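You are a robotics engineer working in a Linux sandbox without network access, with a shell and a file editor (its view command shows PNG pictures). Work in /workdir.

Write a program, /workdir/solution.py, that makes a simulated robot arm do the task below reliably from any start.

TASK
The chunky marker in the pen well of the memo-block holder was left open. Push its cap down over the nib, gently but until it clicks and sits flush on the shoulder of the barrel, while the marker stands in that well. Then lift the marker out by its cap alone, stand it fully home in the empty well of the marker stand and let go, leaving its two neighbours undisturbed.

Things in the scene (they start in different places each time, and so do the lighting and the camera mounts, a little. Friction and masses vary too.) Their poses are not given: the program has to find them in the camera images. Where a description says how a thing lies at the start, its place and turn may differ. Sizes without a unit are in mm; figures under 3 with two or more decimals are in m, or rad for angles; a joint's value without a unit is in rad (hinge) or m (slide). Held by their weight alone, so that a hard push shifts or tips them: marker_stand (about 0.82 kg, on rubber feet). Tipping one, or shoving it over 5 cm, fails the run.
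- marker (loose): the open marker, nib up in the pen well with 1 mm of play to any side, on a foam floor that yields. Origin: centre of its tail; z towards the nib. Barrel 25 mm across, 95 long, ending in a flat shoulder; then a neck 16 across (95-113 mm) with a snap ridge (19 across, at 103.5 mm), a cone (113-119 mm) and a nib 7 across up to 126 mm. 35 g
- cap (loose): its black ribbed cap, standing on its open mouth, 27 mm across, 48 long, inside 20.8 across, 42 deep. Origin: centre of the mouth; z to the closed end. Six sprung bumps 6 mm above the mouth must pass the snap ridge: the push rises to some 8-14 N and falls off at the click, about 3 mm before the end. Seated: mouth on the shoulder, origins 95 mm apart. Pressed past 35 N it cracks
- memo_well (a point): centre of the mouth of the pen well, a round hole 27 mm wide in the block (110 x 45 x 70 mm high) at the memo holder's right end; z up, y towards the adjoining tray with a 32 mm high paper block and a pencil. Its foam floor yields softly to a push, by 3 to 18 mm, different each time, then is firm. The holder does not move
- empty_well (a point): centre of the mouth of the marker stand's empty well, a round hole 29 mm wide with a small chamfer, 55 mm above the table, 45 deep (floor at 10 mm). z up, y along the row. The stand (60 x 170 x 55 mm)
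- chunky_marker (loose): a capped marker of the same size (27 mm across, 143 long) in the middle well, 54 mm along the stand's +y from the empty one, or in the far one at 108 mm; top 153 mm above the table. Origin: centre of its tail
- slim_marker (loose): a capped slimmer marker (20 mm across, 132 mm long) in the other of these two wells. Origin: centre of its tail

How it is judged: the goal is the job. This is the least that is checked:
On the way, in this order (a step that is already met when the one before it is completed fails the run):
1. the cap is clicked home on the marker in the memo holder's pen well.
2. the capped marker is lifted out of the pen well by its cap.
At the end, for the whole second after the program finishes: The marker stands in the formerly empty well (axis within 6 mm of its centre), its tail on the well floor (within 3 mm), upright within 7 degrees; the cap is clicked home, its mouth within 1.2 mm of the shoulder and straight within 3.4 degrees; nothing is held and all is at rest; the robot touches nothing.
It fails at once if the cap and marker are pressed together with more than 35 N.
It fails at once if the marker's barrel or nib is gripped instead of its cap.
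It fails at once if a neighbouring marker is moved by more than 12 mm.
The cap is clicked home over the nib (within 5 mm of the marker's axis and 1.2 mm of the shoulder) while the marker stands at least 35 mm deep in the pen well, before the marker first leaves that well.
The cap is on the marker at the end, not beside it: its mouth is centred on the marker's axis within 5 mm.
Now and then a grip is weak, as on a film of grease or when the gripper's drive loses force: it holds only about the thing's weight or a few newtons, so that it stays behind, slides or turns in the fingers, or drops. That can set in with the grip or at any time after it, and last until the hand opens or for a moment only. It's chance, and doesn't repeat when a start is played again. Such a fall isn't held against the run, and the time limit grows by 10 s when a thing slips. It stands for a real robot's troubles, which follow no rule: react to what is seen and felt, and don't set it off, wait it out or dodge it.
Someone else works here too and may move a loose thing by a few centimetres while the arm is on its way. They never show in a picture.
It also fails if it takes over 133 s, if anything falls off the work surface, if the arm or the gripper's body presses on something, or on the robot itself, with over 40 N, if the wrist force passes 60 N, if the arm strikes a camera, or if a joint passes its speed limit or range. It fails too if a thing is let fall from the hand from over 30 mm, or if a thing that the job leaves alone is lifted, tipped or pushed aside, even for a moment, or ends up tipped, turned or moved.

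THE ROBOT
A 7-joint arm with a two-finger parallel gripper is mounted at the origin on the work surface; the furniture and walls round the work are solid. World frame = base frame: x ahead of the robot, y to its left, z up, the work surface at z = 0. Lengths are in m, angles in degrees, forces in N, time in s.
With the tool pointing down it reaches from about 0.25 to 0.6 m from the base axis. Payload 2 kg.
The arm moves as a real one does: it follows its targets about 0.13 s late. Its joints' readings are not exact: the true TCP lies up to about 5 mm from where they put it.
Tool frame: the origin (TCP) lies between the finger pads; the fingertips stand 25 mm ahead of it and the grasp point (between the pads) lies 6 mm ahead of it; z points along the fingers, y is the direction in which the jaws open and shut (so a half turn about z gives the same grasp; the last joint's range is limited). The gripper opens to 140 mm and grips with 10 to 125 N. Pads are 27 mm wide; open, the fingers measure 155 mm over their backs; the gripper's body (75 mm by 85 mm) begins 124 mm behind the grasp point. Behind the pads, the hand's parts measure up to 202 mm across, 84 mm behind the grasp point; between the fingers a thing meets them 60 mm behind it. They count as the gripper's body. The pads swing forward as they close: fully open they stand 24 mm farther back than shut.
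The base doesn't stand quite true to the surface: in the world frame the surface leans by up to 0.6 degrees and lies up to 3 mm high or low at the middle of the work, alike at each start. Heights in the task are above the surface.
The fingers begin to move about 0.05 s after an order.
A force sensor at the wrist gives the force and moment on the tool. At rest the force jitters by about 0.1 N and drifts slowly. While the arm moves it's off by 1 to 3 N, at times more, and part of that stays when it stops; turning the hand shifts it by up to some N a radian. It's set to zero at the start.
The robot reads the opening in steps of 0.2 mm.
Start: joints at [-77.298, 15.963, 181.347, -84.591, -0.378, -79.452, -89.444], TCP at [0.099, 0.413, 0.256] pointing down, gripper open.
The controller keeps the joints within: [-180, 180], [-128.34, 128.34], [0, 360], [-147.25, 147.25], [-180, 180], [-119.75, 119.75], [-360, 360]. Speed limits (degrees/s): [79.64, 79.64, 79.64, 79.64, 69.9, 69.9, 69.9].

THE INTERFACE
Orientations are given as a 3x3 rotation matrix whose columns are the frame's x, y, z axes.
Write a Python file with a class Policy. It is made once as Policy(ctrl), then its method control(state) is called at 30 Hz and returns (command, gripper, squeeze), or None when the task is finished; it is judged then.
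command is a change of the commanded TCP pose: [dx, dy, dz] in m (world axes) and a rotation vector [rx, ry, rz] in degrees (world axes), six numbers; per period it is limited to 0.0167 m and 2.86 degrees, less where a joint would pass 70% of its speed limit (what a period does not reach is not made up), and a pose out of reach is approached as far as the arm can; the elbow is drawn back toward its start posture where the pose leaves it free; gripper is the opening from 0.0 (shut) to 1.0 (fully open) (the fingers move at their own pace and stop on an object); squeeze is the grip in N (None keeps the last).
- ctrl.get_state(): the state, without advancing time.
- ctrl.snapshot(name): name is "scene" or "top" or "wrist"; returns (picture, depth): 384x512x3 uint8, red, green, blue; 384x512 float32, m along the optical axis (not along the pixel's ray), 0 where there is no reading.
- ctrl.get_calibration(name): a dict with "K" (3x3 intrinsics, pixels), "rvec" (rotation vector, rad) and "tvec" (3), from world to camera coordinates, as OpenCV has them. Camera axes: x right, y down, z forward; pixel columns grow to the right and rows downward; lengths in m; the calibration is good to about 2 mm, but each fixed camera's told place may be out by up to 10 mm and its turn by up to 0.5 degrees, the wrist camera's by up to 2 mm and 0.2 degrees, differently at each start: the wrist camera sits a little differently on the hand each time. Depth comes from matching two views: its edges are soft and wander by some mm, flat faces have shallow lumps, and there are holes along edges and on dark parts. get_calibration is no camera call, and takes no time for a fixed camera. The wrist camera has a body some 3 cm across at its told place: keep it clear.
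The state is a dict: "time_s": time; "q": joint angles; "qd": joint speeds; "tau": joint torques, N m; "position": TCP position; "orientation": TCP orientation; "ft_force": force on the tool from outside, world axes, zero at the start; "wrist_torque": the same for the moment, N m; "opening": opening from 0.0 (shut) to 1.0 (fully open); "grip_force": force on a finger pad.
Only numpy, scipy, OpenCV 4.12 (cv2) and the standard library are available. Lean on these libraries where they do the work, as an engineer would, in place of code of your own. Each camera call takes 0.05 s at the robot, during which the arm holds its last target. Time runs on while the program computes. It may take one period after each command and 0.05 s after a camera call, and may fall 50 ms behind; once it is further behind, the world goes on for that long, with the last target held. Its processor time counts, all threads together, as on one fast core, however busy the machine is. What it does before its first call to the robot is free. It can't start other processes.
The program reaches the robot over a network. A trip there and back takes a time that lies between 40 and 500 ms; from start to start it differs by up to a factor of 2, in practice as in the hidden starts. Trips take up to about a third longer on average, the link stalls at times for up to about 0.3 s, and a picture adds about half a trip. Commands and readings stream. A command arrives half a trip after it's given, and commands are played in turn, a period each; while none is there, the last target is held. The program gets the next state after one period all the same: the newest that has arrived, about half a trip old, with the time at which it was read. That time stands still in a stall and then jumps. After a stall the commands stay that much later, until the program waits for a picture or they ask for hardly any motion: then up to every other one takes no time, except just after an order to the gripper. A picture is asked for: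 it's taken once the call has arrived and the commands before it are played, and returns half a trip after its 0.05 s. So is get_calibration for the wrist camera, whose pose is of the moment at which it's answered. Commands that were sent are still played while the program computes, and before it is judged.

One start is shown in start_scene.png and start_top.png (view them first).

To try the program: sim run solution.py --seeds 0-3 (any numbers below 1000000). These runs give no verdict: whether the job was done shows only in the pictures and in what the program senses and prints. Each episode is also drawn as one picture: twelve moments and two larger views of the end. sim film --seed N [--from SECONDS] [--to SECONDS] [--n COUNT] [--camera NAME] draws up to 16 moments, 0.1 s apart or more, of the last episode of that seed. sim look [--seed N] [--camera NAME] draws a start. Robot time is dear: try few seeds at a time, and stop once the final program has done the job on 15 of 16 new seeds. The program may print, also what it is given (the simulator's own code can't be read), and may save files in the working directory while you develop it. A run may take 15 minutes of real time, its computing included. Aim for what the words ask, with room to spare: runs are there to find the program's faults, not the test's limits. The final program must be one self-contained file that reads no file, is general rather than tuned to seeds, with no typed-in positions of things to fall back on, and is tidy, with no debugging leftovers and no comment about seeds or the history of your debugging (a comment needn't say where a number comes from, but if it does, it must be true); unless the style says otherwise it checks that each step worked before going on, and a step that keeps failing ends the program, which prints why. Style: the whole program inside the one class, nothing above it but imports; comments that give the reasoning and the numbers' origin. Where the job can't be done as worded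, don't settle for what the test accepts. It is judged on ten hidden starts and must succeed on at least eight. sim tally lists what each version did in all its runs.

View /workdir/start_scene.png

View /workdir/start_top.png

```bash
cd /workdir; ls -la; sim --help; sim run --help; sim film --help; sim look --help; nproc; python3 -c "import numpy, scipy, cv2; print(numpy.__version__, scipy.__version__, cv2.__version__)"
```

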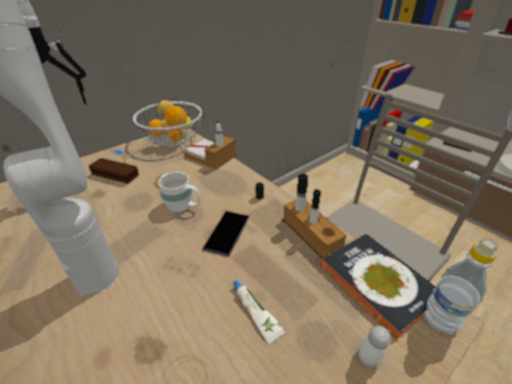

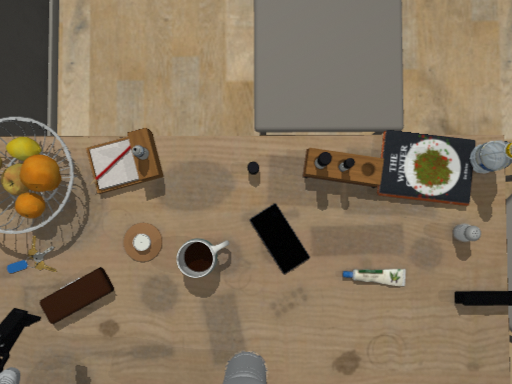

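```text
total 508
drwxr-xr-x  3 agent agent   4096 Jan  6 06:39 .
drwxr-xr-x 23 root  root    4096 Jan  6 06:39 ..
drwxr-xr-x  2 agent agent   4096 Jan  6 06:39 pics
-rw-r--r--  1 agent agent 257386 Jan  1  1970 start_scene.png
-rw-r--r--  1 agent agent 247132 Jan  1  1970 start_top.png
usage: sim [-h] {run,look,film,tally} ...

positional arguments:
  {run,look,film,tally}

options:
  -h, --help            show this help message and exit
usage: sim run [-h] [--seeds SEEDS] [--film] program

positional arguments:
  program

options:
  -h, --help     show this help message and exit
  --seeds SEEDS
  --film
usage: sim film [-h] [--seed SEED] [--from START] [--to STOP] [--n N]
                [--camera CAMERA]

options:
  -h, --help       show this help message and exit
  --seed SEED
  --from START
  --to STOP
  --n N
  --camera CAMERA
usage: sim look [-h] [--seed SEED] [--camera CAMERA]

options:
  -h, --help       show this help message and exit
  --seed SEED
  --camera CAMERA
4
2.3.5 1.16.1 4.12.0
```

```bash
cd /workdir; for s in 1 2 3 4; do sim look --seed $s; done; sim look --seed 1 --camera wrist; ls pics; python3 -c "import matplotlib; print(matplotlib.__version__)"; sim tally
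```

```text
picture: /workdir/pics/look_1.png
picture: /workdir/pics/look_2.png
picture: /workdir/pics/look_3.png
picture: /workdir/pics/look_4.png
picture: /workdir/pics/look_5.png
look_1.png
look_2.png
look_3.png
look_4.png
look_5.png
no runs yet
Traceback (most recent call last):
  File "<string>", line 1, in <module>
    import matplotlib; print(matplotlib.__version__)
    ^^^^^^^^^^^^^^^^^
ModuleNotFoundError: No module named 'matplotlib'
```

```bash
cd /workdir; python3 -c "
import cv2,numpy as np
im=[cv2.imread(f'pics/look_{i}.png') for i in range(1,6)]
print([i.shape for i in im])
cv2.imwrite('m.png',np.vstack([np.hstack(im[:2]),np.hstack(im[2:4])]))"
```

View /workdir/m.png

View /workdir/pics/look_5.png

```text
[(384, 512, 3), (384, 512, 3), (384, 512, 3), (384, 512, 3), (384, 512, 3)]
```

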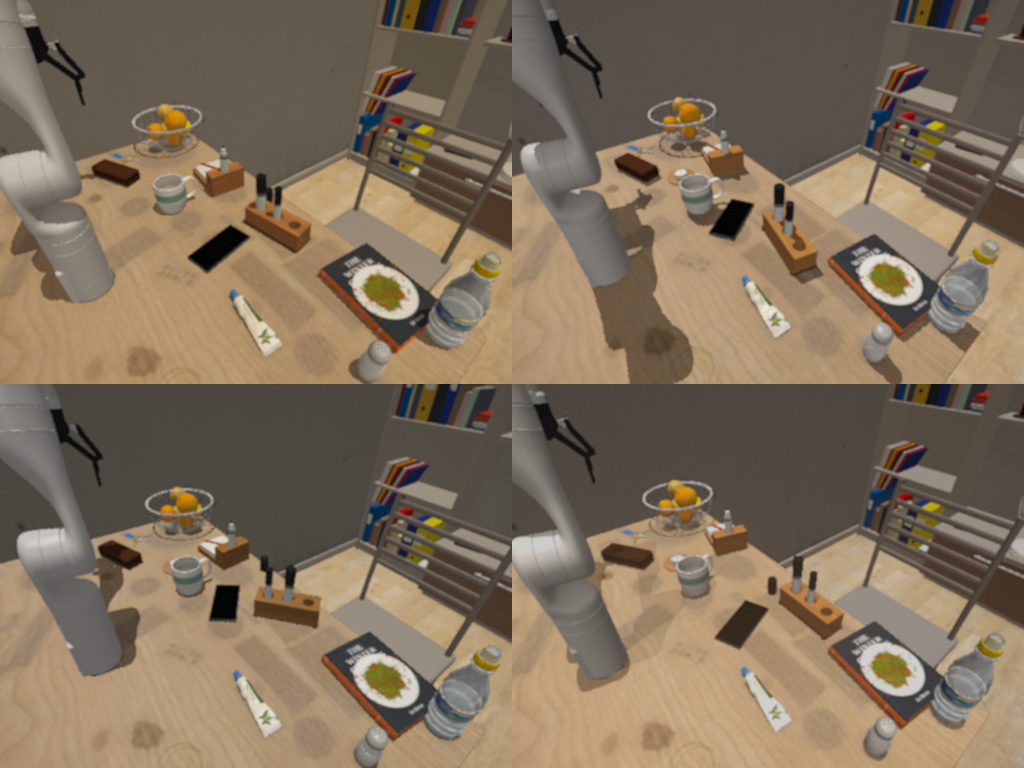

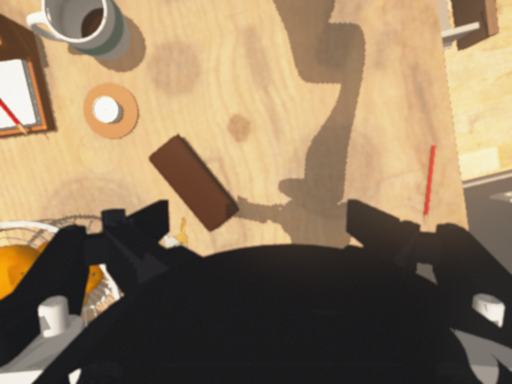

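```bash
cd /workdir; mkdir -p d; cat > probe.py <<'E'
import numpy as np, pickle, time, os
class Policy:
    def __init__(s, ctrl):
        s.c=ctrl
    def control(s, st):
        out={'st':st}
        for n in ('top','scene','wrist'):
            t=s.c.get_state()['time_s']
            out[n]=(*s.c.snapshot(n), s.c.get_calibration(n))
            print(n,t,s.c.get_state()['time_s'])
        i=len([f for f in os.listdir('d') if f.startswith('s')])
        pickle.dump(out,open(f'd/s{i}.pkl','wb'))
        if i==0: print(st,[out[n][2] for n in ('top','scene','wrist')])
        return None
E
time sim run probe.py --seeds 0; ls d;  for s in 1 2 3 4 5 6 7 8 9 10 11 12; do sim look --seed $s --camera top; done
```

```text
seed 0: ran (3.23 s)
  peaks (forces smoothed over 0.04 s; joint_speed as a share of its limit): {'wrist_N': 0.01, 'joint_speed': 0.0}
  printed:
    top 0.0 0.35
    scene 0.35 0.9
    wrist 0.9 1.75
    {'time_s': 0.0, 'q': array([-77.29781031,  15.96268176, 181.34701764, -84.59139403,
            -0.37814802, -79.45218026, -89.44429055]), 'qd': array([-0.16076639, -0.05903536, -0.12937473,  0.01097672,  0.08285896,
            0.19843115,  0.01690836]), 'tau': array([-1.72377222e-02, -1.48511721e+01, -7.87409948e-02,  9.19903966e+00,
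           -2.76565684e-03,  5.93987918e-02,  3.63048939e-03]), 'position': array([0.09929567, 0.41323701, 0.25618703]), 'orientation': array([[ 2.33628842e-01,  9.72325852e-01, -3.05619233e-05],
           [ 9.72325852e-01, -2.33628843e-01, -2.55662809e-05],
           [-3.19989026e-05, -2.37431276e-05, -9.99999999e-01]]), 'ft_force': array([0., 0., 0.]), 'wrist_torque': array([-0.00165366, -0.00106965, -0.00248737]), 'grip_force': 0.0, 'opening': 0.9999428571428571} [{'K': array([[590.93044461,   0.        , 262.89354723],
           [  0.        , 590.93044461, 187.33667185],
           [  0.        ,   0.        ,   1.        ]]), 'rvec': array([ 2.2002091 , -2.20011275,  0.06306106]), 'tvec': array([-0.03087376,  0.44268418,  1.36505935])}, {'K': array([[307.93439169,   0.        , 255.95391835],
           [  0.        , 307.93439169, 191.19669266],
           [  0.        ,   0.        ,   1.        ]]), 'rvec': array([ 2.10466206, -0.76633604,  0.34722069]), 'tvec': array([-0.35616937,  0.19322116,  0.71523433])}, {'K': array([[273.10260164,   0.        , 251.70967531],
           [  0.        , 273.10260164, 191.75372735],
           [  0.        ,   0.        ,   1.        ]]), 'rvec': array([-0.36634676, -3.09696268, -0.21912143]), 'tvec': array([ 0.00583331, -0.43885197,  0.40951512])}]
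1 run
s0.pkl
picture: /workdir/pics/look_6.png
picture: /workdir/pics/look_7.png
picture: /workdir/pics/look_8.png
picture: /workdir/pics/look_9.png
picture: /workdir/pics/look_10.png
picture: /workdir/pics/look_11.png
picture: /workdir/pics/look_12.png
picture: /workdir/pics/look_13.png
picture: /workdir/pics/look_14.png
picture: /workdir/pics/look_15.png
picture: /workdir/pics/look_16.png
picture: /workdir/pics/look_17.png

real	0m9.033s
user	0m0.045s
sys	0m0.000s
```

```bash
cd /workdir; python3 -c "
import cv2,numpy as np,pickle
im=[cv2.imread(f'pics/look_{i}.png')[70:330] for i in range(6,18)]
cv2.imwrite('m.png',np.vstack([np.hstack(im[i:i+3]) for i in range(0,12,3)]))
o=pickle.load(open('d/s0.pkl','rb'))
rows=[]
for n in ('top','scene','wrist'):
    rgb,d,c=o[n];R=cv2.Rodrigues(c['rvec'])[0];K=c['K']
    print(n,-R.T@c['tvec'],R.T)
    v,u=np.mgrid[:384,:512]
    P=(np.stack([(u-K[0,2])/K[0,0]*d,(v-K[1,2])/K[1,1]*d,d],-1)-c['tvec'])@R
    h=cv2.applyColorMap(np.clip((P[...,2]+.02)/.18*255,0,255).astype('u1'),cv2.COLORMAP_TURBO);h[d==0]=255
    rows.append(np.hstack([rgb[...,::-1],h]))
st=o['st'];T=st['orientation'];print(T.T@(-R.T@c['tvec']-st['position']),T.T@R.T)
cv2.imwrite('m2.png',cv2.resize(np.vstack(rows),None,fx=1.5,fy=1.5,interpolation=0))
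"
```

View /workdir/m.png

View /workdir/m2.png

```text
top [ 0.37461408 -0.02009091  1.38548553] [[-1.49833324e-04 -9.98775814e-01  4.94656500e-02]
 [-9.99969383e-01 -2.37358193e-04 -7.82151573e-03]
 [ 7.82368182e-03 -4.94653074e-02 -9.98745199e-01]]
scene [-9.62319687e-05 -5.86727309e-01  5.75762310e-01] [[ 0.77390448 -0.3976037   0.49293321]
 [-0.63276505 -0.45341009  0.62771624]
 [-0.02608141 -0.79770332 -0.60248583]]
wrist [0.09413098 0.36499865 0.46716491] [[-0.9724195   0.23108402  0.03163038]
 [ 0.23323553  0.96271239  0.1370622 ]
 [ 0.00122192  0.14065929 -0.99005731]]
[-0.04811678  0.0062431  -0.21097649] [[-4.04342800e-04  9.90053534e-01  1.40690571e-01]
 [-9.99999200e-01 -2.31749774e-04 -1.24313799e-03]
 [-1.19816816e-03 -1.40690961e-01  9.90052836e-01]]
```

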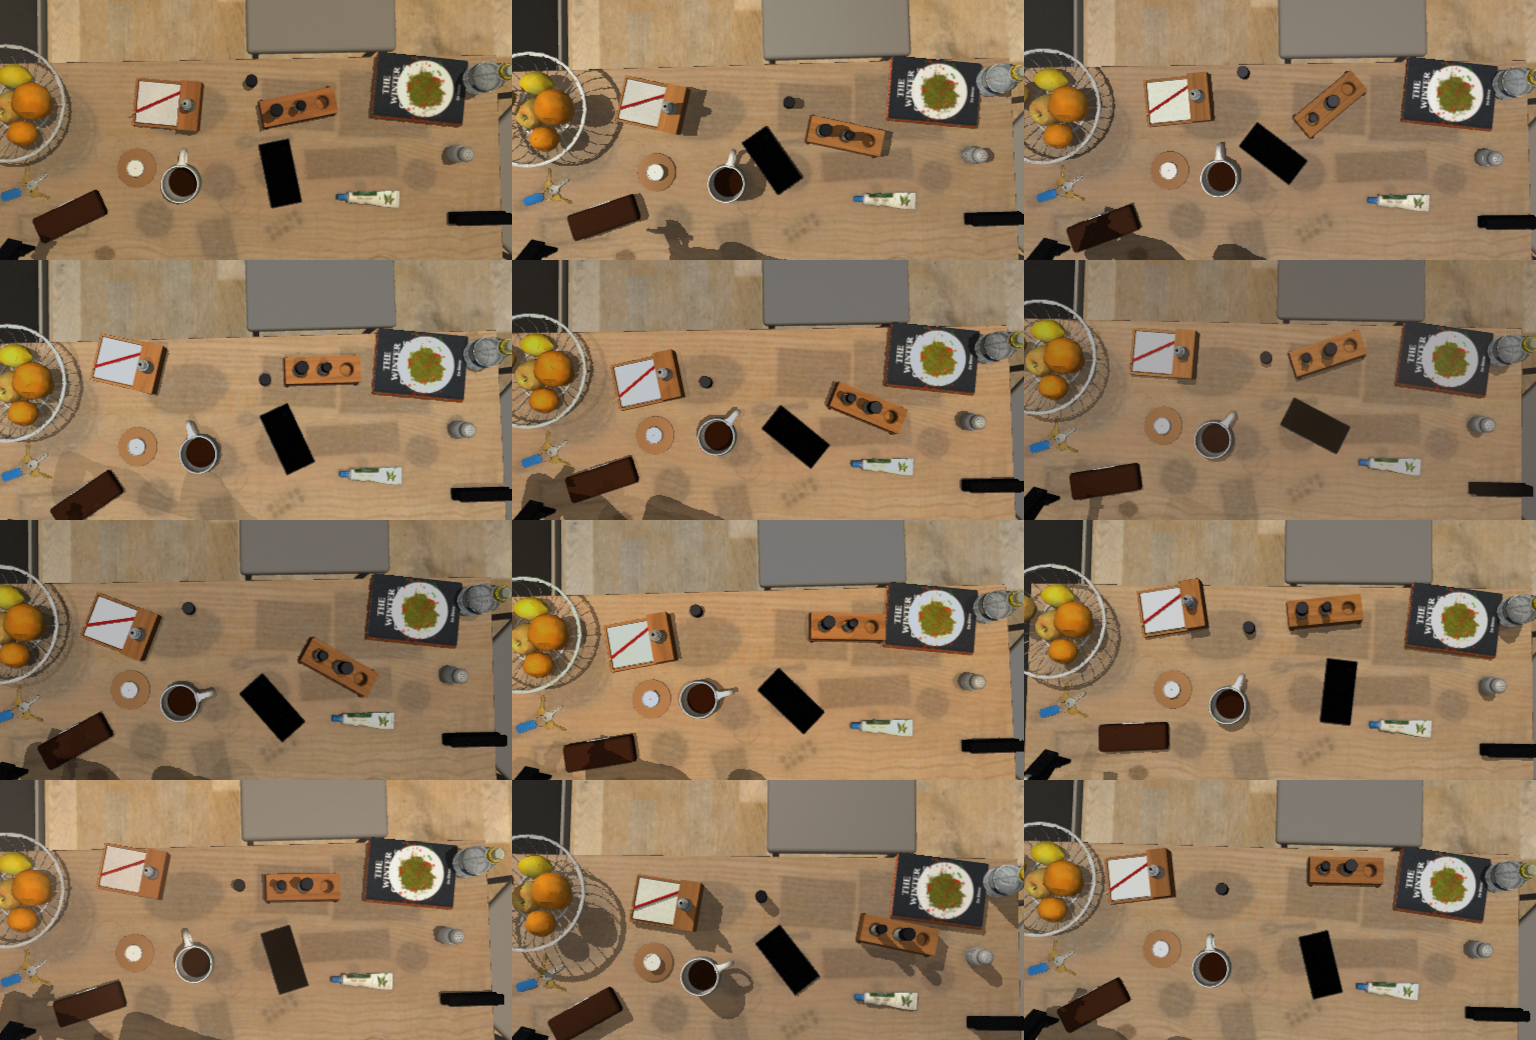

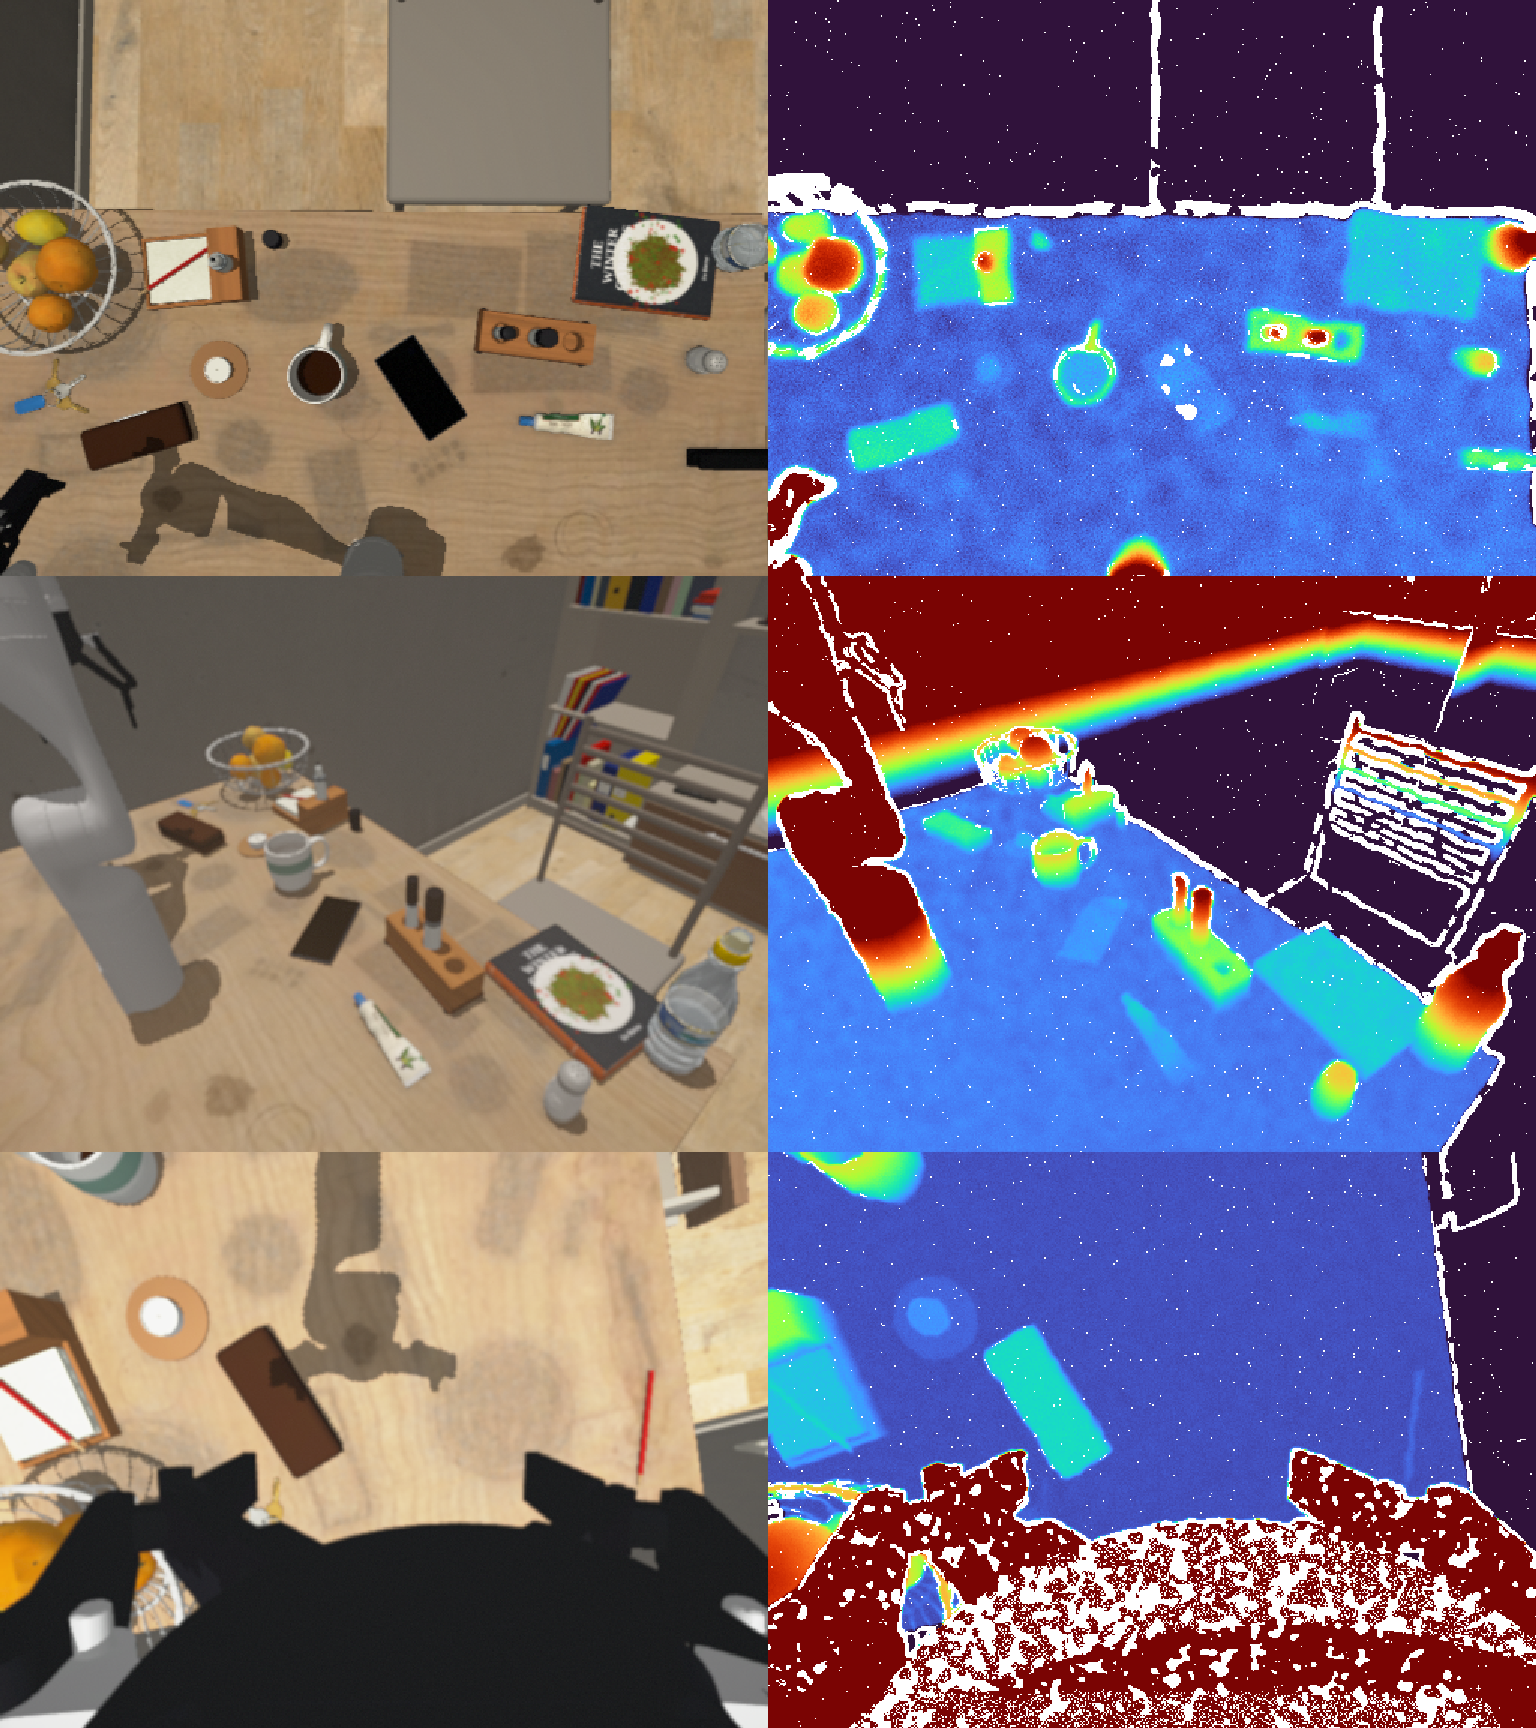

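```bash
cd /workdir; cat > probe2.py <<'E'
import numpy as np, pickle, time, os, cv2
from scipy.spatial.transform import Rotation as Rot
from scipy import ndimage
class Policy:
    def __init__(s, ctrl):
        s.c=ctrl; s.st=ctrl.get_state(); s.p=s.st['position'].copy(); s.R=s.st['orientation'].copy()
        s.grip=1.0; s.sq=40; s.g=s.run(); s.log=[]; s.pics=[]
    def control(s, st):
        s.st=st; s.log.append((st,s.p.copy()))
        try: c=next(s.g)
        except StopIteration:
            i=len([f for f in os.listdir('d') if f.startswith('p')])
            pickle.dump((s.log,s.pics),open(f'd/p{i}.pkl','wb')); return None
        return c,s.grip,s.sq
    def step(s,p,R):
        c=np.r_[p-s.p,Rot.from_matrix(R@s.R.T).as_rotvec(degrees=True)]; s.p=np.array(p); s.R=R; return c
    def hold(s,t):
        for _ in range(int(t*30)): yield np.zeros(6)
    def move(s,p,R=None,v=.25):
        p0,R0=s.p,s.R; R=R0 if R is None else R; p=np.array(p)
        rv=Rot.from_matrix(R@R0.T).as_rotvec()
        n=int(30*max(1.57*np.linalg.norm(p-p0)/v,1.57*np.linalg.norm(rv)/.7,.4))
        for i in range(1,n+1):
            a=.5-.5*np.cos(np.pi*i/n); yield s.step(p0+a*(p-p0),Rot.from_rotvec(a*rv).as_matrix()@R0)
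    def snap(s,n,tag):
        rgb,d=s.c.snapshot(n); c=s.c.get_calibration(n); st=s.c.get_state()
        s.pics.append((tag,n,rgb,d,c,st))
        R=cv2.Rodrigues(c['rvec'])[0];K=c['K'];v,u=np.mgrid[:384,:512]
        P=(np.stack([(u-K[0,2])/K[0,0]*d,(v-K[1,2])/K[1,1]*d,d],-1)-c['tvec'])@R
        P[d==0]=np.nan
        if n=='wrist': print(tag,round(st['time_s'],2),(1e3*st['orientation'].T@(-R.T@c['tvec']-st['position'])).round(2),(1e3*(st['position']-s.p)).round(2))
        return rgb,P
    def rect(s,P,H,size):
        m=(abs(P[...,2]-H)<.012).astype('u1'); m=cv2.morphologyEx(cv2.medianBlur(m,3),cv2.MORPH_OPEN,np.ones((3,3)))
        m=cv2.morphologyEx(m,cv2.MORPH_CLOSE,np.ones((5,5)))
        n,l=cv2.connectedComponents(m);best=[]
        for i in range(1,n):
            q=P[(l==i)&(abs(P[...,2]-H)<.012)][:,:2]
            if len(q)<100: continue
            c,wh,a=cv2.minAreaRect(q.astype('f4'))
            a=np.radians(a+(90 if wh[1]>wh[0] else 0))
            best.append((abs(np.sort(wh)-size).sum(),np.array(c),np.array([np.cos(a),np.sin(a)])))
        best.sort(key=lambda b:b[0]);print(best[:2]);return best[0][1:]
    def run(s):
        rgb,P=s.snap('top','top')
        m=abs(P[...,2])<.02; P[...,2]-=np.median(P[...,2][m])
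        sc,sa=s.rect(P,.055,(.06,.17)); bc,_=s.rect(P,.07,(.045,.11))
        n,l,stt,cen=cv2.connectedComponentsWithStats((rgb.max(2)<60).astype('u1'))
        for i in range(1,n):
            if 60<stt[i,4]<300:
                q=np.nanmedian(P[l==i],0); print(stt[i],q)
                if .01<q[2]<.06 and .25<q[0] and abs(q[1])<.3: cap=q
        if sa[1]<0: sa=-sa
        R=np.array([[0,1,0],[1,0,0],[0,0,-1.]])
        s.grip=.4
        for tag,xy,zs,dy in (('nib',bc,(.25,.18),0),('nibside',bc,(.18,),.05),('well',sc-.054*sa,(.28,.2),0),('cap',cap,(.2,.1),0)):
            yield from s.move([s.p[0],s.p[1],.25])
            yield from s.move([xy[0],xy[1]+dy,.25],R)
            for z in zs:
                yield from s.move([xy[0],xy[1]+dy,z],R); yield from s.hold(.6)
                rgb,P=s.snap('wrist',tag)
        q=P[(abs(P[...,2]-.048)<.006)&(np.linalg.norm(P[...,:2]-cap[:2],axis=-1)<.035)]
        c=np.median(q,0);print(c,len(q))
        yield from s.move([c[0],c[1],.04],v=.1); yield from s.hold(.6); s.snap('wrist','pre')
        s.grip=0; yield from s.hold(1.5); s.snap('wrist','held');print(s.st['opening']*140,s.st['grip_force'])
        yield from s.move([c[0],c[1],.06],v=.1); yield from s.hold(.6); s.snap('wrist','held')
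        yield from s.move([c[0],c[1],.043],v=.1); yield from s.hold(.6)
        f0=s.st['ft_force']
        for i in range(30):
            yield s.step(s.p-[0,0,.0003],s.R); yield from s.hold(.4)
            f=s.st['ft_force']-f0; print(round(s.p[2]*1e3,2),round(s.st['position'][2]*1e3,2),f.round(1))
            if f[2]>18: break
        yield from s.move([c[0],c[1],.22],v=.1)
        yield from s.move([bc[0],bc[1]+.0,.22]);yield from s.hold(.6);s.snap('wrist','over');s.snap('scene','over')
E
time sim run probe2.py --seeds 1
```

```text
seed 1: stopped at 20.84 s: the force at the wrist passed 60 N (20.84 s)
  peaks (forces smoothed over 0.04 s; joint_speed as a share of its limit): {'wrist_N': 64.0, 'joint_speed': 0.68}
  printed:
    [(np.float64(0.005606670528650298), array([ 0.4239144 , -0.12168287]), array([-0.17631455,  0.98433388])), (np.float64(0.07336306527256967), array([0.43585336, 0.12686278]), array([-0.99671015,  0.0810486 ]))]
    [(np.float64(0.013368810266256331), array([0.43612731, 0.12344851]), array([-0.99822256,  0.0595963 ])), (np.float64(0.05351759731769562), array([0.43536714, 0.51874042]), array([-0.99876335,  0.04971683]))]
    [246 145  11  13 114] [ 0.49044935 -0.02036963  0.03800978]
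    [498 162  14   7  74] [ 0.47879562 -0.85580885 -0.56350049]
    [295 171  11  10  81] [ 0.42474418 -0.1234792   0.12652751]
    [269 174  14  13 139] [ 0.41353088 -0.06788551  0.13005358]
    [272 184  62  13  80] [ 0.3962087  -0.1412776   0.01037533]
    nib 5.57 [ -48.12    6.24 -210.98] [ 0.01 -0.02  0.  ]
    nib 7.62 [ -48.12    6.24 -210.98] [ 0.01 -0.02  0.  ]
    nibside 10.53 [ -48.12    6.24 -210.98] [-0.  0. -0.]
    well 15.14 [ -48.12    6.24 -210.98] [-0.01 -0.02 -0.  ]
    well 17.25 [ -48.12    6.24 -210.98] [-0.   -0.01  0.  ]
    cap 20.02 [ -48.12    6.24 -210.98] [-0.  0.  0.]
seed 1 drawn, picture: /workdir/pics/film_2_1.png
1 run

real	0m36.387s
user	0m0.027s
sys	0m0.008s
```

```bash
cd /workdir; python3 - <<'E'
s=open('probe2.py').read()
s=s.replace("if .01<q[2]<.06 and","if .02<q[2]<.06 and stt[i,2]<20 and")
s=s.replace("s.pics.append((tag,n,rgb,d,c,st))","s.pics.append((tag,n,rgb,d,c,st)); pickle.dump(s.pics[-1],open(f'd/q{len(s.pics):02d}.pkl','wb'))")
s=s.replace("if f[2]>18","if f[2]>10").replace("[0,0,.0003]","[0,0,.0002]").replace("range(30)","range(45)")
open('probe2.py','w').write(s)
E
time sim run probe2.py --seeds 1
cat > show.py <<'E'
import pickle,cv2,numpy as np,sys,glob
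def cloud(d,c):
    R=cv2.Rodrigues(c['rvec'])[0];K=c['K'];v,u=np.mgrid[:384,:512]
    P=(np.stack([(u-K[0,2])/K[0,0]*d,(v-K[1,2])/K[1,1]*d,d],-1)-c['tvec'])@R
    P[d==0]=np.nan; return P
if __name__=='__main__':
    t=[]
    for f in sorted(glob.glob('d/q*')):
        tag,n,rgb,d,c,st=pickle.load(open(f,'rb'))
        if n!='wrist': continue
        P=cloud(d,c);h=cv2.applyColorMap(np.clip(np.nan_to_num(P[...,2]+.01)/.18*255,0,255).astype('u1'),cv2.COLORMAP_TURBO);h[d==0]=255
        t.append(cv2.resize(np.hstack([rgb[100:270,180:340,::-1],h[100:270,180:340]]),None,fx=2,fy=2,interpolation=0))
    while len(t)%3:t.append(t[0]*0)
    cv2.imwrite('m.png',np.vstack([np.hstack(t[i:i+3]) for i in range(0,len(t),3)]))
E
python3 show.py
```

View /workdir/m.png

```text
seed 1: ran (51.43 s, 0.05 s of it while the program computed)
  peaks (forces smoothed over 0.04 s; joint_speed as a share of its limit): {'wrist_N': 10.96, 'joint_speed': 0.68}
  printed:
    [(np.float64(0.005606670528650298), array([ 0.4239144 , -0.12168287]), array([-0.17631455,  0.98433388])), (np.float64(0.07336306527256967), array([0.43585336, 0.12686278]), array([-0.99671015,  0.0810486 ]))]
    [(np.float64(0.013368810266256331), array([0.43612731, 0.12344851]), array([-0.99822256,  0.0595963 ])), (np.float64(0.05351759731769562), array([0.43536714, 0.51874042]), array([-0.99876335,  0.04971683]))]
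    [246 145  11  13 114] [ 0.49044935 -0.02036963  0.03800978]
    [498 162  14   7  74] [ 0.47879562 -0.85580885 -0.56350049]
    [295 171  11  10  81] [ 0.42474418 -0.1234792   0.12652751]
    [269 174  14  13 139] [ 0.41353088 -0.06788551  0.13005358]
    [272 184  62  13  80] [ 0.3962087  -0.1412776   0.01037533]
    nib 5.62 [ -48.12    6.24 -210.98] [ 0.01 -0.02  0.  ]
    nib 7.68 [ -48.12    6.24 -210.98] [ 0.01 -0.02  0.  ]
    nibside 10.55 [ -48.12    6.24 -210.98] [-0.  0.  0.]
    well 15.16 [ -48.12    6.24 -210.98] [-0.01 -0.02  0.  ]
    well 17.25 [ -48.12    6.24 -210.98] [-0.   -0.01 -0.  ]
    cap 20.67 [ -48.12    6.24 -210.98] [-0.    0.01  0.  ]
    cap 22.83 [ -48.12    6.24 -210.98] [ 0. -0.  0.]
    [ 0.4989603  -0.03281675  0.05003594] 559
    pre 25.37 [ -48.12    6.24 -210.98] [-0. -0. -0.]
    held 27.87 [ -48.12    6.24 -210.98] [ 0.18 -0.02  0.27]
    25.307999999999996 40.194335332837454
    held 29.87 [ -48.12    6.24 -210.98] [-0.1   0.   -0.12]
    42.8 42.87 [-0.  -0.1  0.1]
    42.6 42.68 [-0.1 -0.   0.1]
    42.4 42.48 [-0.  -0.   0.1]
    42.2 42.28 [-0.1 -0.   0.1]
    42.0 42.08 [-0.1 -0.1  0.1]
    41.8 41.86 [-0.1 -0.1  0.1]
    41.6 41.68 [-0.1 -0.   0.2]
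    41.4 41.47 [-0.  -0.2  0.1]
    41.2 41.28 [-0.1 -0.   0.1]
    41.0 41.08 [-0.1 -0.   0.2]
    40.8 40.87 [-0.2 -0.2  0.1]
    40.6 40.68 [-0.2 -0.   0.2]
    40.4 40.48 [-0.2  0.   0.2]
    40.2 40.31 [-0.2 -0.2  0.3]
    40.0 40.27 [-0.4  0.   1.3]
    39.8 40.27 [-0.5 -0.2  1.4]
    39.6 40.24 [-0.7 -0.   2.3]
    39.4 40.23 [-0.8  0.   2.8]
    39.2 40.21 [-0.9  0.   3.4]
    39.0 40.19 [-1.2 -0.   4.2]
    38.8 40.17 [-1.4  0.   4.9]
    38.6 40.16 [-1.7 -0.1  5.6]
    38.4 40.14 [-1.8  0.1  6.1]
    38.2 40.12 [-2.   0.1  7.1]
    38.0 40.12 [-2.   0.1  7.1]
    37.8 40.09 [-2.5  0.1  8.6]
    37.6 40.09 [-2.4 -0.   8.4]
    37.4 40.07 [-2.7  0.   9.3]
    37.2 40.06 [-3.1  0.2 10. ]
    37.0 40.04 [-3.   0.  10.3]
    over 49.37 [ -48.12    6.24 -210.98] [-0.07 -0.01 -0.11]
seed 1 drawn, picture: /workdir/pics/film_3_1.png
1 run

real	1m23.155s
user	0m0.035s
sys	0m0.008s
```

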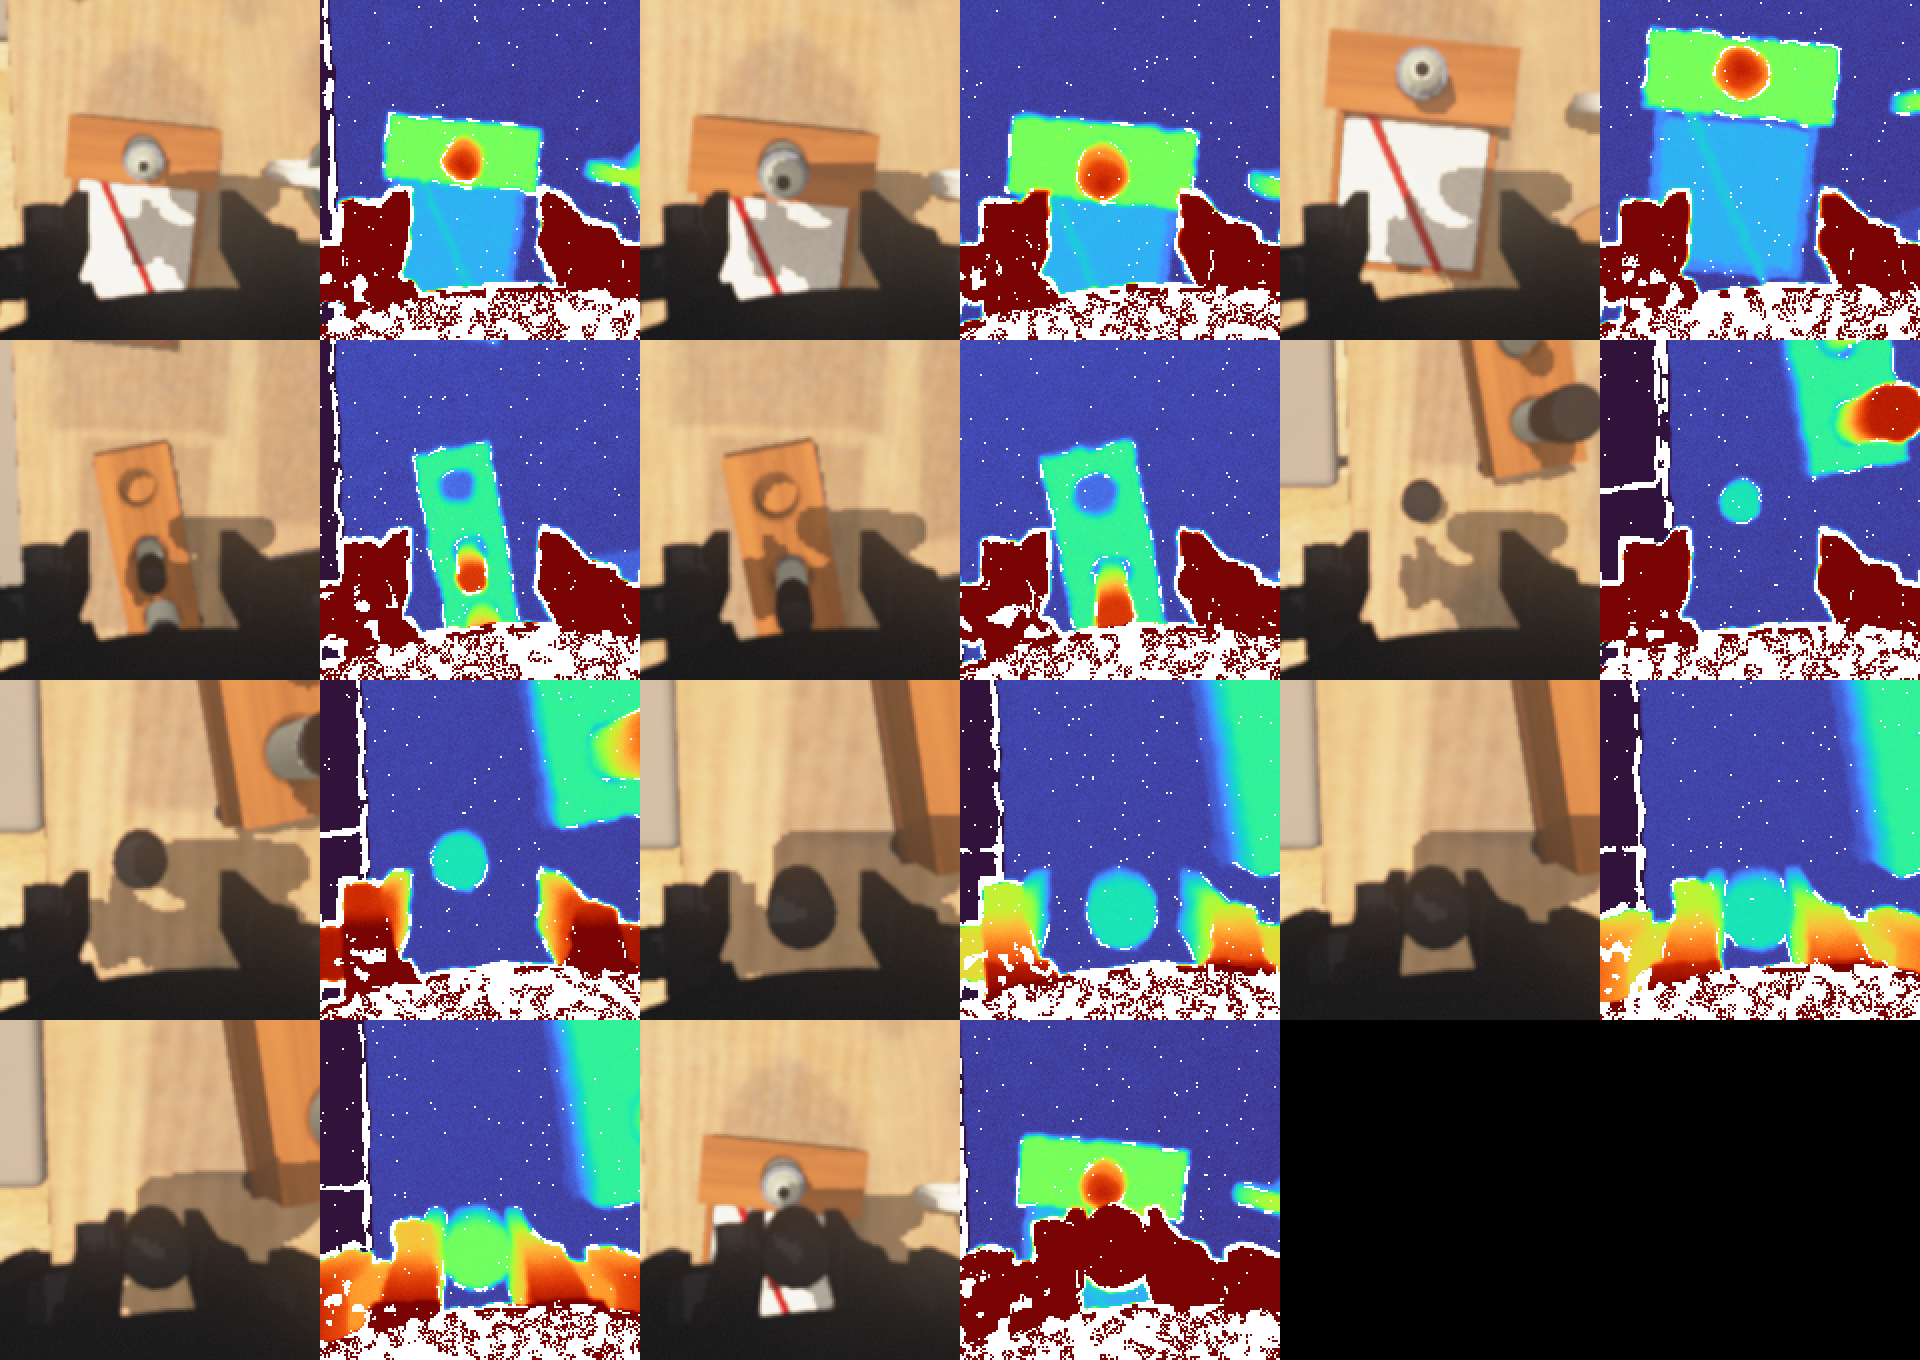

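```bash
cd /workdir; cat > an.py <<'E'
from show import *
np.set_printoptions(precision=1,suppress=True,linewidth=200)
for f in sorted(glob.glob('d/q*')):
    tag,n,rgb,d,c,st=pickle.load(open(f,'rb'))
    if n!='wrist': continue
    P=cloud(d,c)*1e3;z=P[...,2]; R=cv2.Rodrigues(c['rvec'])[0];C=-R.T@c['tvec']*1e3
    ray=cloud(d*0+1,c)*1e3-C
    on=lambda H:C+ray*((H-C[2])/ray[...,2])[...,None]
    t=np.nanmedian(z[abs(z)<10]); print(tag,'table',t)
    if tag.startswith('nib') or tag=='over':
        near=np.linalg.norm(P[...,:2]-[440,110],axis=-1)<70
        b=np.median(z[near&(abs(z-70)<6)]); m=near&(z>b+25)&(z<155)
        q=P[m]; cc=q.mean(0); print(' block',b,'cent',cc,'top',np.percentile(q[:,2],[50,90,99]), 'onplane',on(b+45)[m].mean(0))
        r=np.linalg.norm(q[:,:2]-cc[:2],axis=1); print(' prof',np.array([np.median(q[(r>=a)&(r<a+2),2])-b for a in range(0,14,2)]))
        k=m&(rgb.max(2)<120)&(np.linalg.norm(P[...,:2]-cc[:2],axis=-1)<8); print(' dot',[on(H)[k].mean(0) for H in (140,150)],k.sum())
        mm=(near&(z>b-10)&(z<155)); print(' rect',cv2.minAreaRect(on(b)[mm][:,:2].astype('f4')))
    if tag=='well':
        near=np.linalg.norm(P[...,:2]-[440,-185],axis=-1)<40
        b=np.median(z[near&(abs(z-55)<6)])
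        for th in (3,6,12,20):
            n_,l,s_,ce=cv2.connectedComponentsWithStats((~(z>b-th)).astype('u1'),connectivity=4)
            for i in range(1,n_):
                if 100<s_[i,4]<900 and near[l==i].mean()>.5:
                    q=on(b)[l==i];print(' ',b,th,q.mean(0),4*q.std(0))
    if tag in('cap','pre'):
        m=(np.linalg.norm(P[...,:2]-[499,-33],axis=-1)<20)&(z>38)&(z<60);b=np.median(z[m]);m&=z>b-4
        q=on(b)[m];print(' ',q.mean(0),4*q.std(0))
    if tag in ('pre','held','over'):
        T=(P-st['position']*1e3)@st['orientation']
        m=(np.hypot(T[...,0],T[...,1])<8);b=np.median(T[...,2][m]);print(' inhand z',b)
        v=np.arange(196,252,2);print(T[v,260,0]);print(T[v,260,2]);print(T[225,236:286:2,1]);print(T[225,236:286:2,2])
log,_=pickle.load(open('d/p0.pkl','rb'))
for st,p in log[60:500:8]: print(round(st['time_s'],2),(st['position']-p)*1e3,st['ft_force'],abs(st['qd']).max().round(1))
E
python3 an.py
```

```text
nib table 0.670516402503735
 block 70.8321688379769 cent [442.1 107.6 131.6] top [133.2 149.  153.1] onplane [442.1 109.3 115.8]
 prof [80.7 79.3 74.7 67.6 55.8 46.3 47.1]
 dot [array([442.5, 110.5, 140. ]), array([442.5, 109.4, 150. ])] 7
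 rect ((451.210693359375, 124.97079467773438), (79.06492614746094, 139.29058837890625), 85.00643920898438)
nib table 0.8323418368494425
 block 70.9148504814375 cent [444.  108.6 131.9] top [133.8 149.3 153.8] onplane [444.  110.8 115.9]
 prof [81.5 78.1 74.7 70.8 60.6 51.5 42.4]
 dot [array([442.6, 110.3, 140. ]), array([442.6, 108.9, 150. ])] 43
 rect ((437.0058898925781, 133.0718536376953), (93.84191131591797, 124.47010040283203), 85.11831665039062)
nibside table 0.5914463520973757
 block 70.80604699754582 cent [443.  111.6 133.5] top [135.7 149.6 153.7] onplane [443.  110.7 115.8]
 prof [80.9 78.9 74.1 68.6 57.9 55.7 49.1]
 dot [array([443. , 108.5, 140. ]), array([442.9, 109.2, 150. ])] 18
 rect ((442.9495544433594, 135.02761840820312), (109.8441162109375, 106.79078674316406), 1.3894901275634766)
well table 2.7655832928997635
  58.14870336634452 3 [ 444.7 -191.8   58.1] [34.3 31.4  0. ]
  58.14870336634452 6 [ 444.7 -192.2   58.1] [32.3 29.8  0. ]
  58.14870336634452 12 [ 444.8 -192.3   58.1] [30.4 27.1  0. ]
  58.14870336634452 20 [ 444.7 -192.5   58.1] [28.  26.2  0. ]
well table 2.925546733950202
  58.18160040290777 3 [ 444.9 -192.    58.2] [33.6 32.2  0. ]
  58.18160040290777 6 [ 444.8 -192.1   58.2] [32.1 30.8  0. ]
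  58.18160040290777 12 [ 444.8 -192.2   58.2] [30.3 29.5  0. ]
  58.18160040290777 20 [ 444.8 -192.8   58.2] [28.7 27.7  0. ]
cap table 1.8751668322641017
  [498.7 -32.   49.9] [24.  24.5  0. ]
cap table 2.1227932337087587
  [498.6 -32.7  50. ] [24.1 25.4  0. ]
pre table 2.3742494389752524
  [498.3 -33.9  49.9] [24.9 25.3  0. ]
 inhand z -10.78391084273468
[-13.4 -13.4 -12.6 -11.8 -10.5  -8.6  -7.4  -5.5  -4.1  -2.5  -1.    0.3   1.8   3.3   4.8   6.4   8.3   9.8  11.5   nan  29.5  31.1  33.3  32.    nan -30.9 -30.9   nan]
[   8.8   -1.1   -5.5  -10.   -10.8   -8.9  -10.7   -8.9   -9.6   -9.3   -9.6  -10.4  -10.7  -10.9  -11.   -10.7   -9.4  -10.    -9.2    nan   38.3   37.2   37.9   28.1    nan -161.7 -162.9    nan]
[ 20.6  18.8  16.9  15.   13.1  10.6   8.8   7.3   5.8   4.2   2.8   1.2  -0.3  -1.8  -3.3  -4.8  -6.4  -7.8  -9.3 -11.2 -15.8 -18.8 -20.6 -22.4 -24.4]
[ 38.2  37.7  38.4  37.2  34.8   6.   -7.9  -9.8 -10.1 -10.  -11.3 -10.5 -10.4 -11.  -10.8 -10.5  -9.5 -10.7 -11.2  -6.2  26.8  38.4  38.   37.1  38.1]
held table 2.3199420510230357
 inhand z -10.468710318084577
[-12.4 -12.5 -12.5 -11.4 -10.4  -8.9  -7.5  -5.5  -4.2  -2.9  -1.1   0.4   2.    3.5   5.2   6.3   8.1   9.9  11.7  17.8  27.1  31.3  33.5  34.6   nan   nan   nan   nan]
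[ 14.9   4.2  -5.1  -7.6 -10.3 -10.5 -11.   -9.1 -10.  -10.9  -9.7 -10.2 -10.  -10.1  -9.7 -11.1 -10.3  -9.6  -8.6   6.2  30.6  37.9  38.6  36.2   nan   nan   nan   nan]
[ 14.2  13.8  13.7  13.2  11.9  10.3   8.8   7.3   5.8   4.2   2.7   1.2  -0.3  -1.8  -3.3  -4.8  -6.3  -7.9  -9.6 -10.6 -10.4 -10.9 -11.6 -11.7 -11. ]
[-73.2 -60.2 -36.8 -12.2  -8.1  -9.4  -9.4  -9.4  -9.9  -9.9 -10.1  -9.9  -9.1 -10.9 -10.1 -10.1 -10.5  -9.7  -7.6 -13.  -31.4 -39.8 -45.  -55.7 -70.8]
held table 2.2845228399542403
 inhand z -10.454343653382479
[-12.9 -12.8 -12.2 -11.7 -10.4  -8.9  -7.1  -5.7  -4.2  -2.9  -0.8   0.4   2.    3.7   5.2   6.6   8.4  10.   11.7   nan  33.8  37.6  40.1  41.    nan -29.5   nan   nan]
[  11.9    2.3   -3.6   -9.1  -10.6  -10.5   -9.4   -9.9   -9.9  -11.    -8.5  -10.1   -9.9   -9.3   -9.6   -9.9   -9.2   -9.2   -8.7    nan   52.1   57.7   58.8   55.2    nan -157.8    nan    nan]
[ 14.2  13.7  13.7  13.2  11.9  10.3   8.8   7.3   5.8   4.2   2.7   1.2  -0.3  -1.8  -3.3  -4.8  -6.4  -7.8  -9.5 -10.8 -10.9 -11.2 -11.8 -11.6 -10.7]
[-73.1 -62.9 -37.2 -12.3  -8.2  -9.3 -10.5  -9.6  -9.8 -10.  -10.1  -9.7 -10.6 -10.   -9.8  -9.8  -9.8 -11.3  -8.3 -10.6 -26.2 -36.7 -43.3 -56.3 -73.2]
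over table 0.751683145087178
 block 70.90145204920104 cent [443.2 108.2 131. ] top [132.7 149.7 153.4] onplane [443.3 109.9 115.9]
 prof [81.8 79.1 75.  69.4 56.5 49.6 40.7]
 dot [array([441.7, 110.7, 140. ]), array([441.7, 109.5, 150. ])] 21
 rect ((441.0467529296875, 133.68568420410156), (94.95716094970703, 120.84803771972656), 83.35128784179688)
 inhand z -10.547604555918854
[-13.1 -12.9 -12.6 -11.8 -10.3  -8.8  -7.2  -5.7  -4.3  -2.7  -1.1   0.4   1.8   3.4   5.2   6.7   8.2   9.9  12.5   nan  71.2  79.1  82.1  82.6   nan -29.9   nan   nan]
[  10.5    1.6   -5.4   -9.8  -10.2  -10.3   -9.9   -9.8  -10.5  -10.1  -10.1  -10.2  -10.9  -10.6   -9.5   -9.7   -9.9   -9.6   -6.     nan  172.3  187.7  187.2  179.3    nan -159.     nan    nan]
[ 14.1   nan  13.9   nan  11.9  10.3   8.8   7.3   5.8   4.3   2.7   1.2   nan  -1.8  -3.3  -4.8  -6.3  -7.9  -9.5 -10.8 -10.8 -11.1 -11.9 -11.6 -10.7]
[-74.7   nan -32.6   nan  -5.7  -8.6  -9.9 -10.4 -10.3 -10.   -8.7  -9.9   nan  -9.5 -10.6 -10.3 -10.   -9.5  -8.3 -11.  -27.2 -38.5 -42.8 -56.4 -73.2]
2.43 [-99.2  85.7   0. ] [-0.5 -0.5 -0. ] 43.8
2.73 [-91.6  79.2   0.1] [ 0.2 -0.6  0.5] 47.8
2.92 [-92.5  79.9   0.1] [-0.3 -0.   0.3] 46.2
3.24 [-64.   55.4   0.1] [ 0.2  0.4 -0.8] 37.0
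3.52 [-37.   31.9   0. ] [-0.7  0.1 -0.3] 25.0
3.78 [-12.9  11.   -0. ] [0.6 0.3 0.1] 13.6
4.05 [-0.9  0.5 -0. ] [ 0.3  0.2 -0. ] 5.2
4.31 [ 0.1 -0.1 -0. ] [ 0.1  0.2 -0.1] 3.9
4.57 [ 0. -0. -0.] [ 0.   0.3 -0.1] 3.4
5.86 [-0.   0.  39.2] [ 0.   0.2 -0.2] 0.2
6.09 [ 0.1  0.  69.4] [0.  0.3 1.1] 5.6
6.38 [ 0.7  0.2 24.5] [-0.2  0.3 -0.9] 36.5
6.65 [-0.6 -0.2 -0.5] [ 0.2  0.1 -0.1] 1.8
7.94 [ -0.    0.  -47.4] [0.2 0.1 0.1] 0.1
8.2 [ -0.3  -7.4 -68. ] [ 0.2  0.6 -1.9] 11.3
8.47 [  0.1 -49.1 -17.5] [0.4 0.3 0.6] 32.4
8.76 [  0.6 -34.9  39.8] [ 0.6 -1.  -0.1] 21.0
9.03 [-0.  -0.6 69.3] [0.  0.7 0.5] 4.4
9.28 [ 0.9  0.6 36.2] [0.2 0.4 0.5] 38.8
9.57 [-0.7 -0.3 -0.4] [ 0.1  0.2 -0.1] 1.7
10.81 [ -0.    0.  -47.4] [-0.   0.1  0.1] 0.1
11.04 [ -0.1   1.8 -69.6] [-0.  -0.  -0.7] 4.0
11.3 [ -0.1  23.9 -30.5] [-0.3  0.7  0.5] 38.3
11.61 [ 0.8 65.9  0.5] [-0.2  0.7 -0. ] 4.9
11.86 [  0.8 104.7  -0. ] [-0.3  0.8  0.4] 15.4
12.13 [  1.1 127.3  -0. ] [ 0.2  0.8 -0.3] 25.7
12.38 [  1.3 135.3   0. ] [ 0.4  0.2 -0.3] 32.9
12.68 [  1.1 113.7   0.1] [0.1 0.3 1. ] 34.6
12.95 [ 0.8 79.5  0. ] [0.5 0.1 0.7] 29.2
13.22 [ 0.3 36.5 -2. ] [ 0.8 -0.5  0.6] 19.3
13.42 [  0.   11.8 -28. ] [-0.1 -0.6 -0.2] 11.6
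13.72 [ -0.3  -0.2 -27.8] [ 0.1  0.  -1.2] 9.5
14.01 [ 0.2 -0.1 -2.8] [ 0.3 -0.2  0.9] 8.6
15.26 [-0.  -0.  13.2] [ 0.1  0.1 -0.1] 0.2
15.53 [ 0.   0.  72.4] [ 0.1  0.1 -0.1] 0.1
15.81 [ 0.7 -0.3 57. ] [ 0.5  0.2 -1.8] 29.4
16.03 [ 0.2 -0.1 15.3] [-0.1 -0.1 -1.2] 28.9
17.35 [-0.  -0.  -7.3] [ 0.   0.1 -0. ] 0.1
17.59 [ -0.   -0.  -49.1] [0.1 0.1 0.1] 0.2
17.88 [ -7.4 -18.4 -34.7] [ 0.7  0.4 -0.6] 27.5
18.15 [-26.5 -73.2  -1.1] [ 0.1 -0.2  0.9] 5.5
18.42 [ -39.8 -108.5    0.2] [-0.1 -1.1  0.1] 22.7
18.67 [-29.4 -80.5   0. ] [ 0.3 -0.3  0.1] 31.3
18.95 [ -7.7 -20.9  37.5] [ 0.6  0.9 -0.2] 19.8
19.21 [ 0.1  0.4 48.6] [0.1 0.3 1.3] 7.7
19.49 [ 0.3  0.1 11.6] [ 0.   0.1 -0.9] 23.0
20.73 [-0.  0.  3.] [-0. -0.  0.] 0.1
21.01 [-0.  -0.  58.7] [-0.  0.  0.] 0.2
21.27 [ 0.8 -0.  88. ] [0.4 0.5 0.2] 23.9
21.54 [ 0.8 -0.1 36.7] [-0.2  0.3 -0.5] 37.1
21.79 [-1.   0.   0.4] [ 0.2  0.3 -0.7] 4.4
22.98 [-0.9  1.3  6.1] [0.1 0.1 0. ] 0.1
23.23 [-4.   5.9 28.4] [0.1 0.1 0.2] 0.1
23.56 [-5.7  8.8 42.5] [-0.2  0.3  0.3] 9.3
23.81 [-4.2  6.2 29.9] [ 0.  -0.4  0.2] 10.3
```

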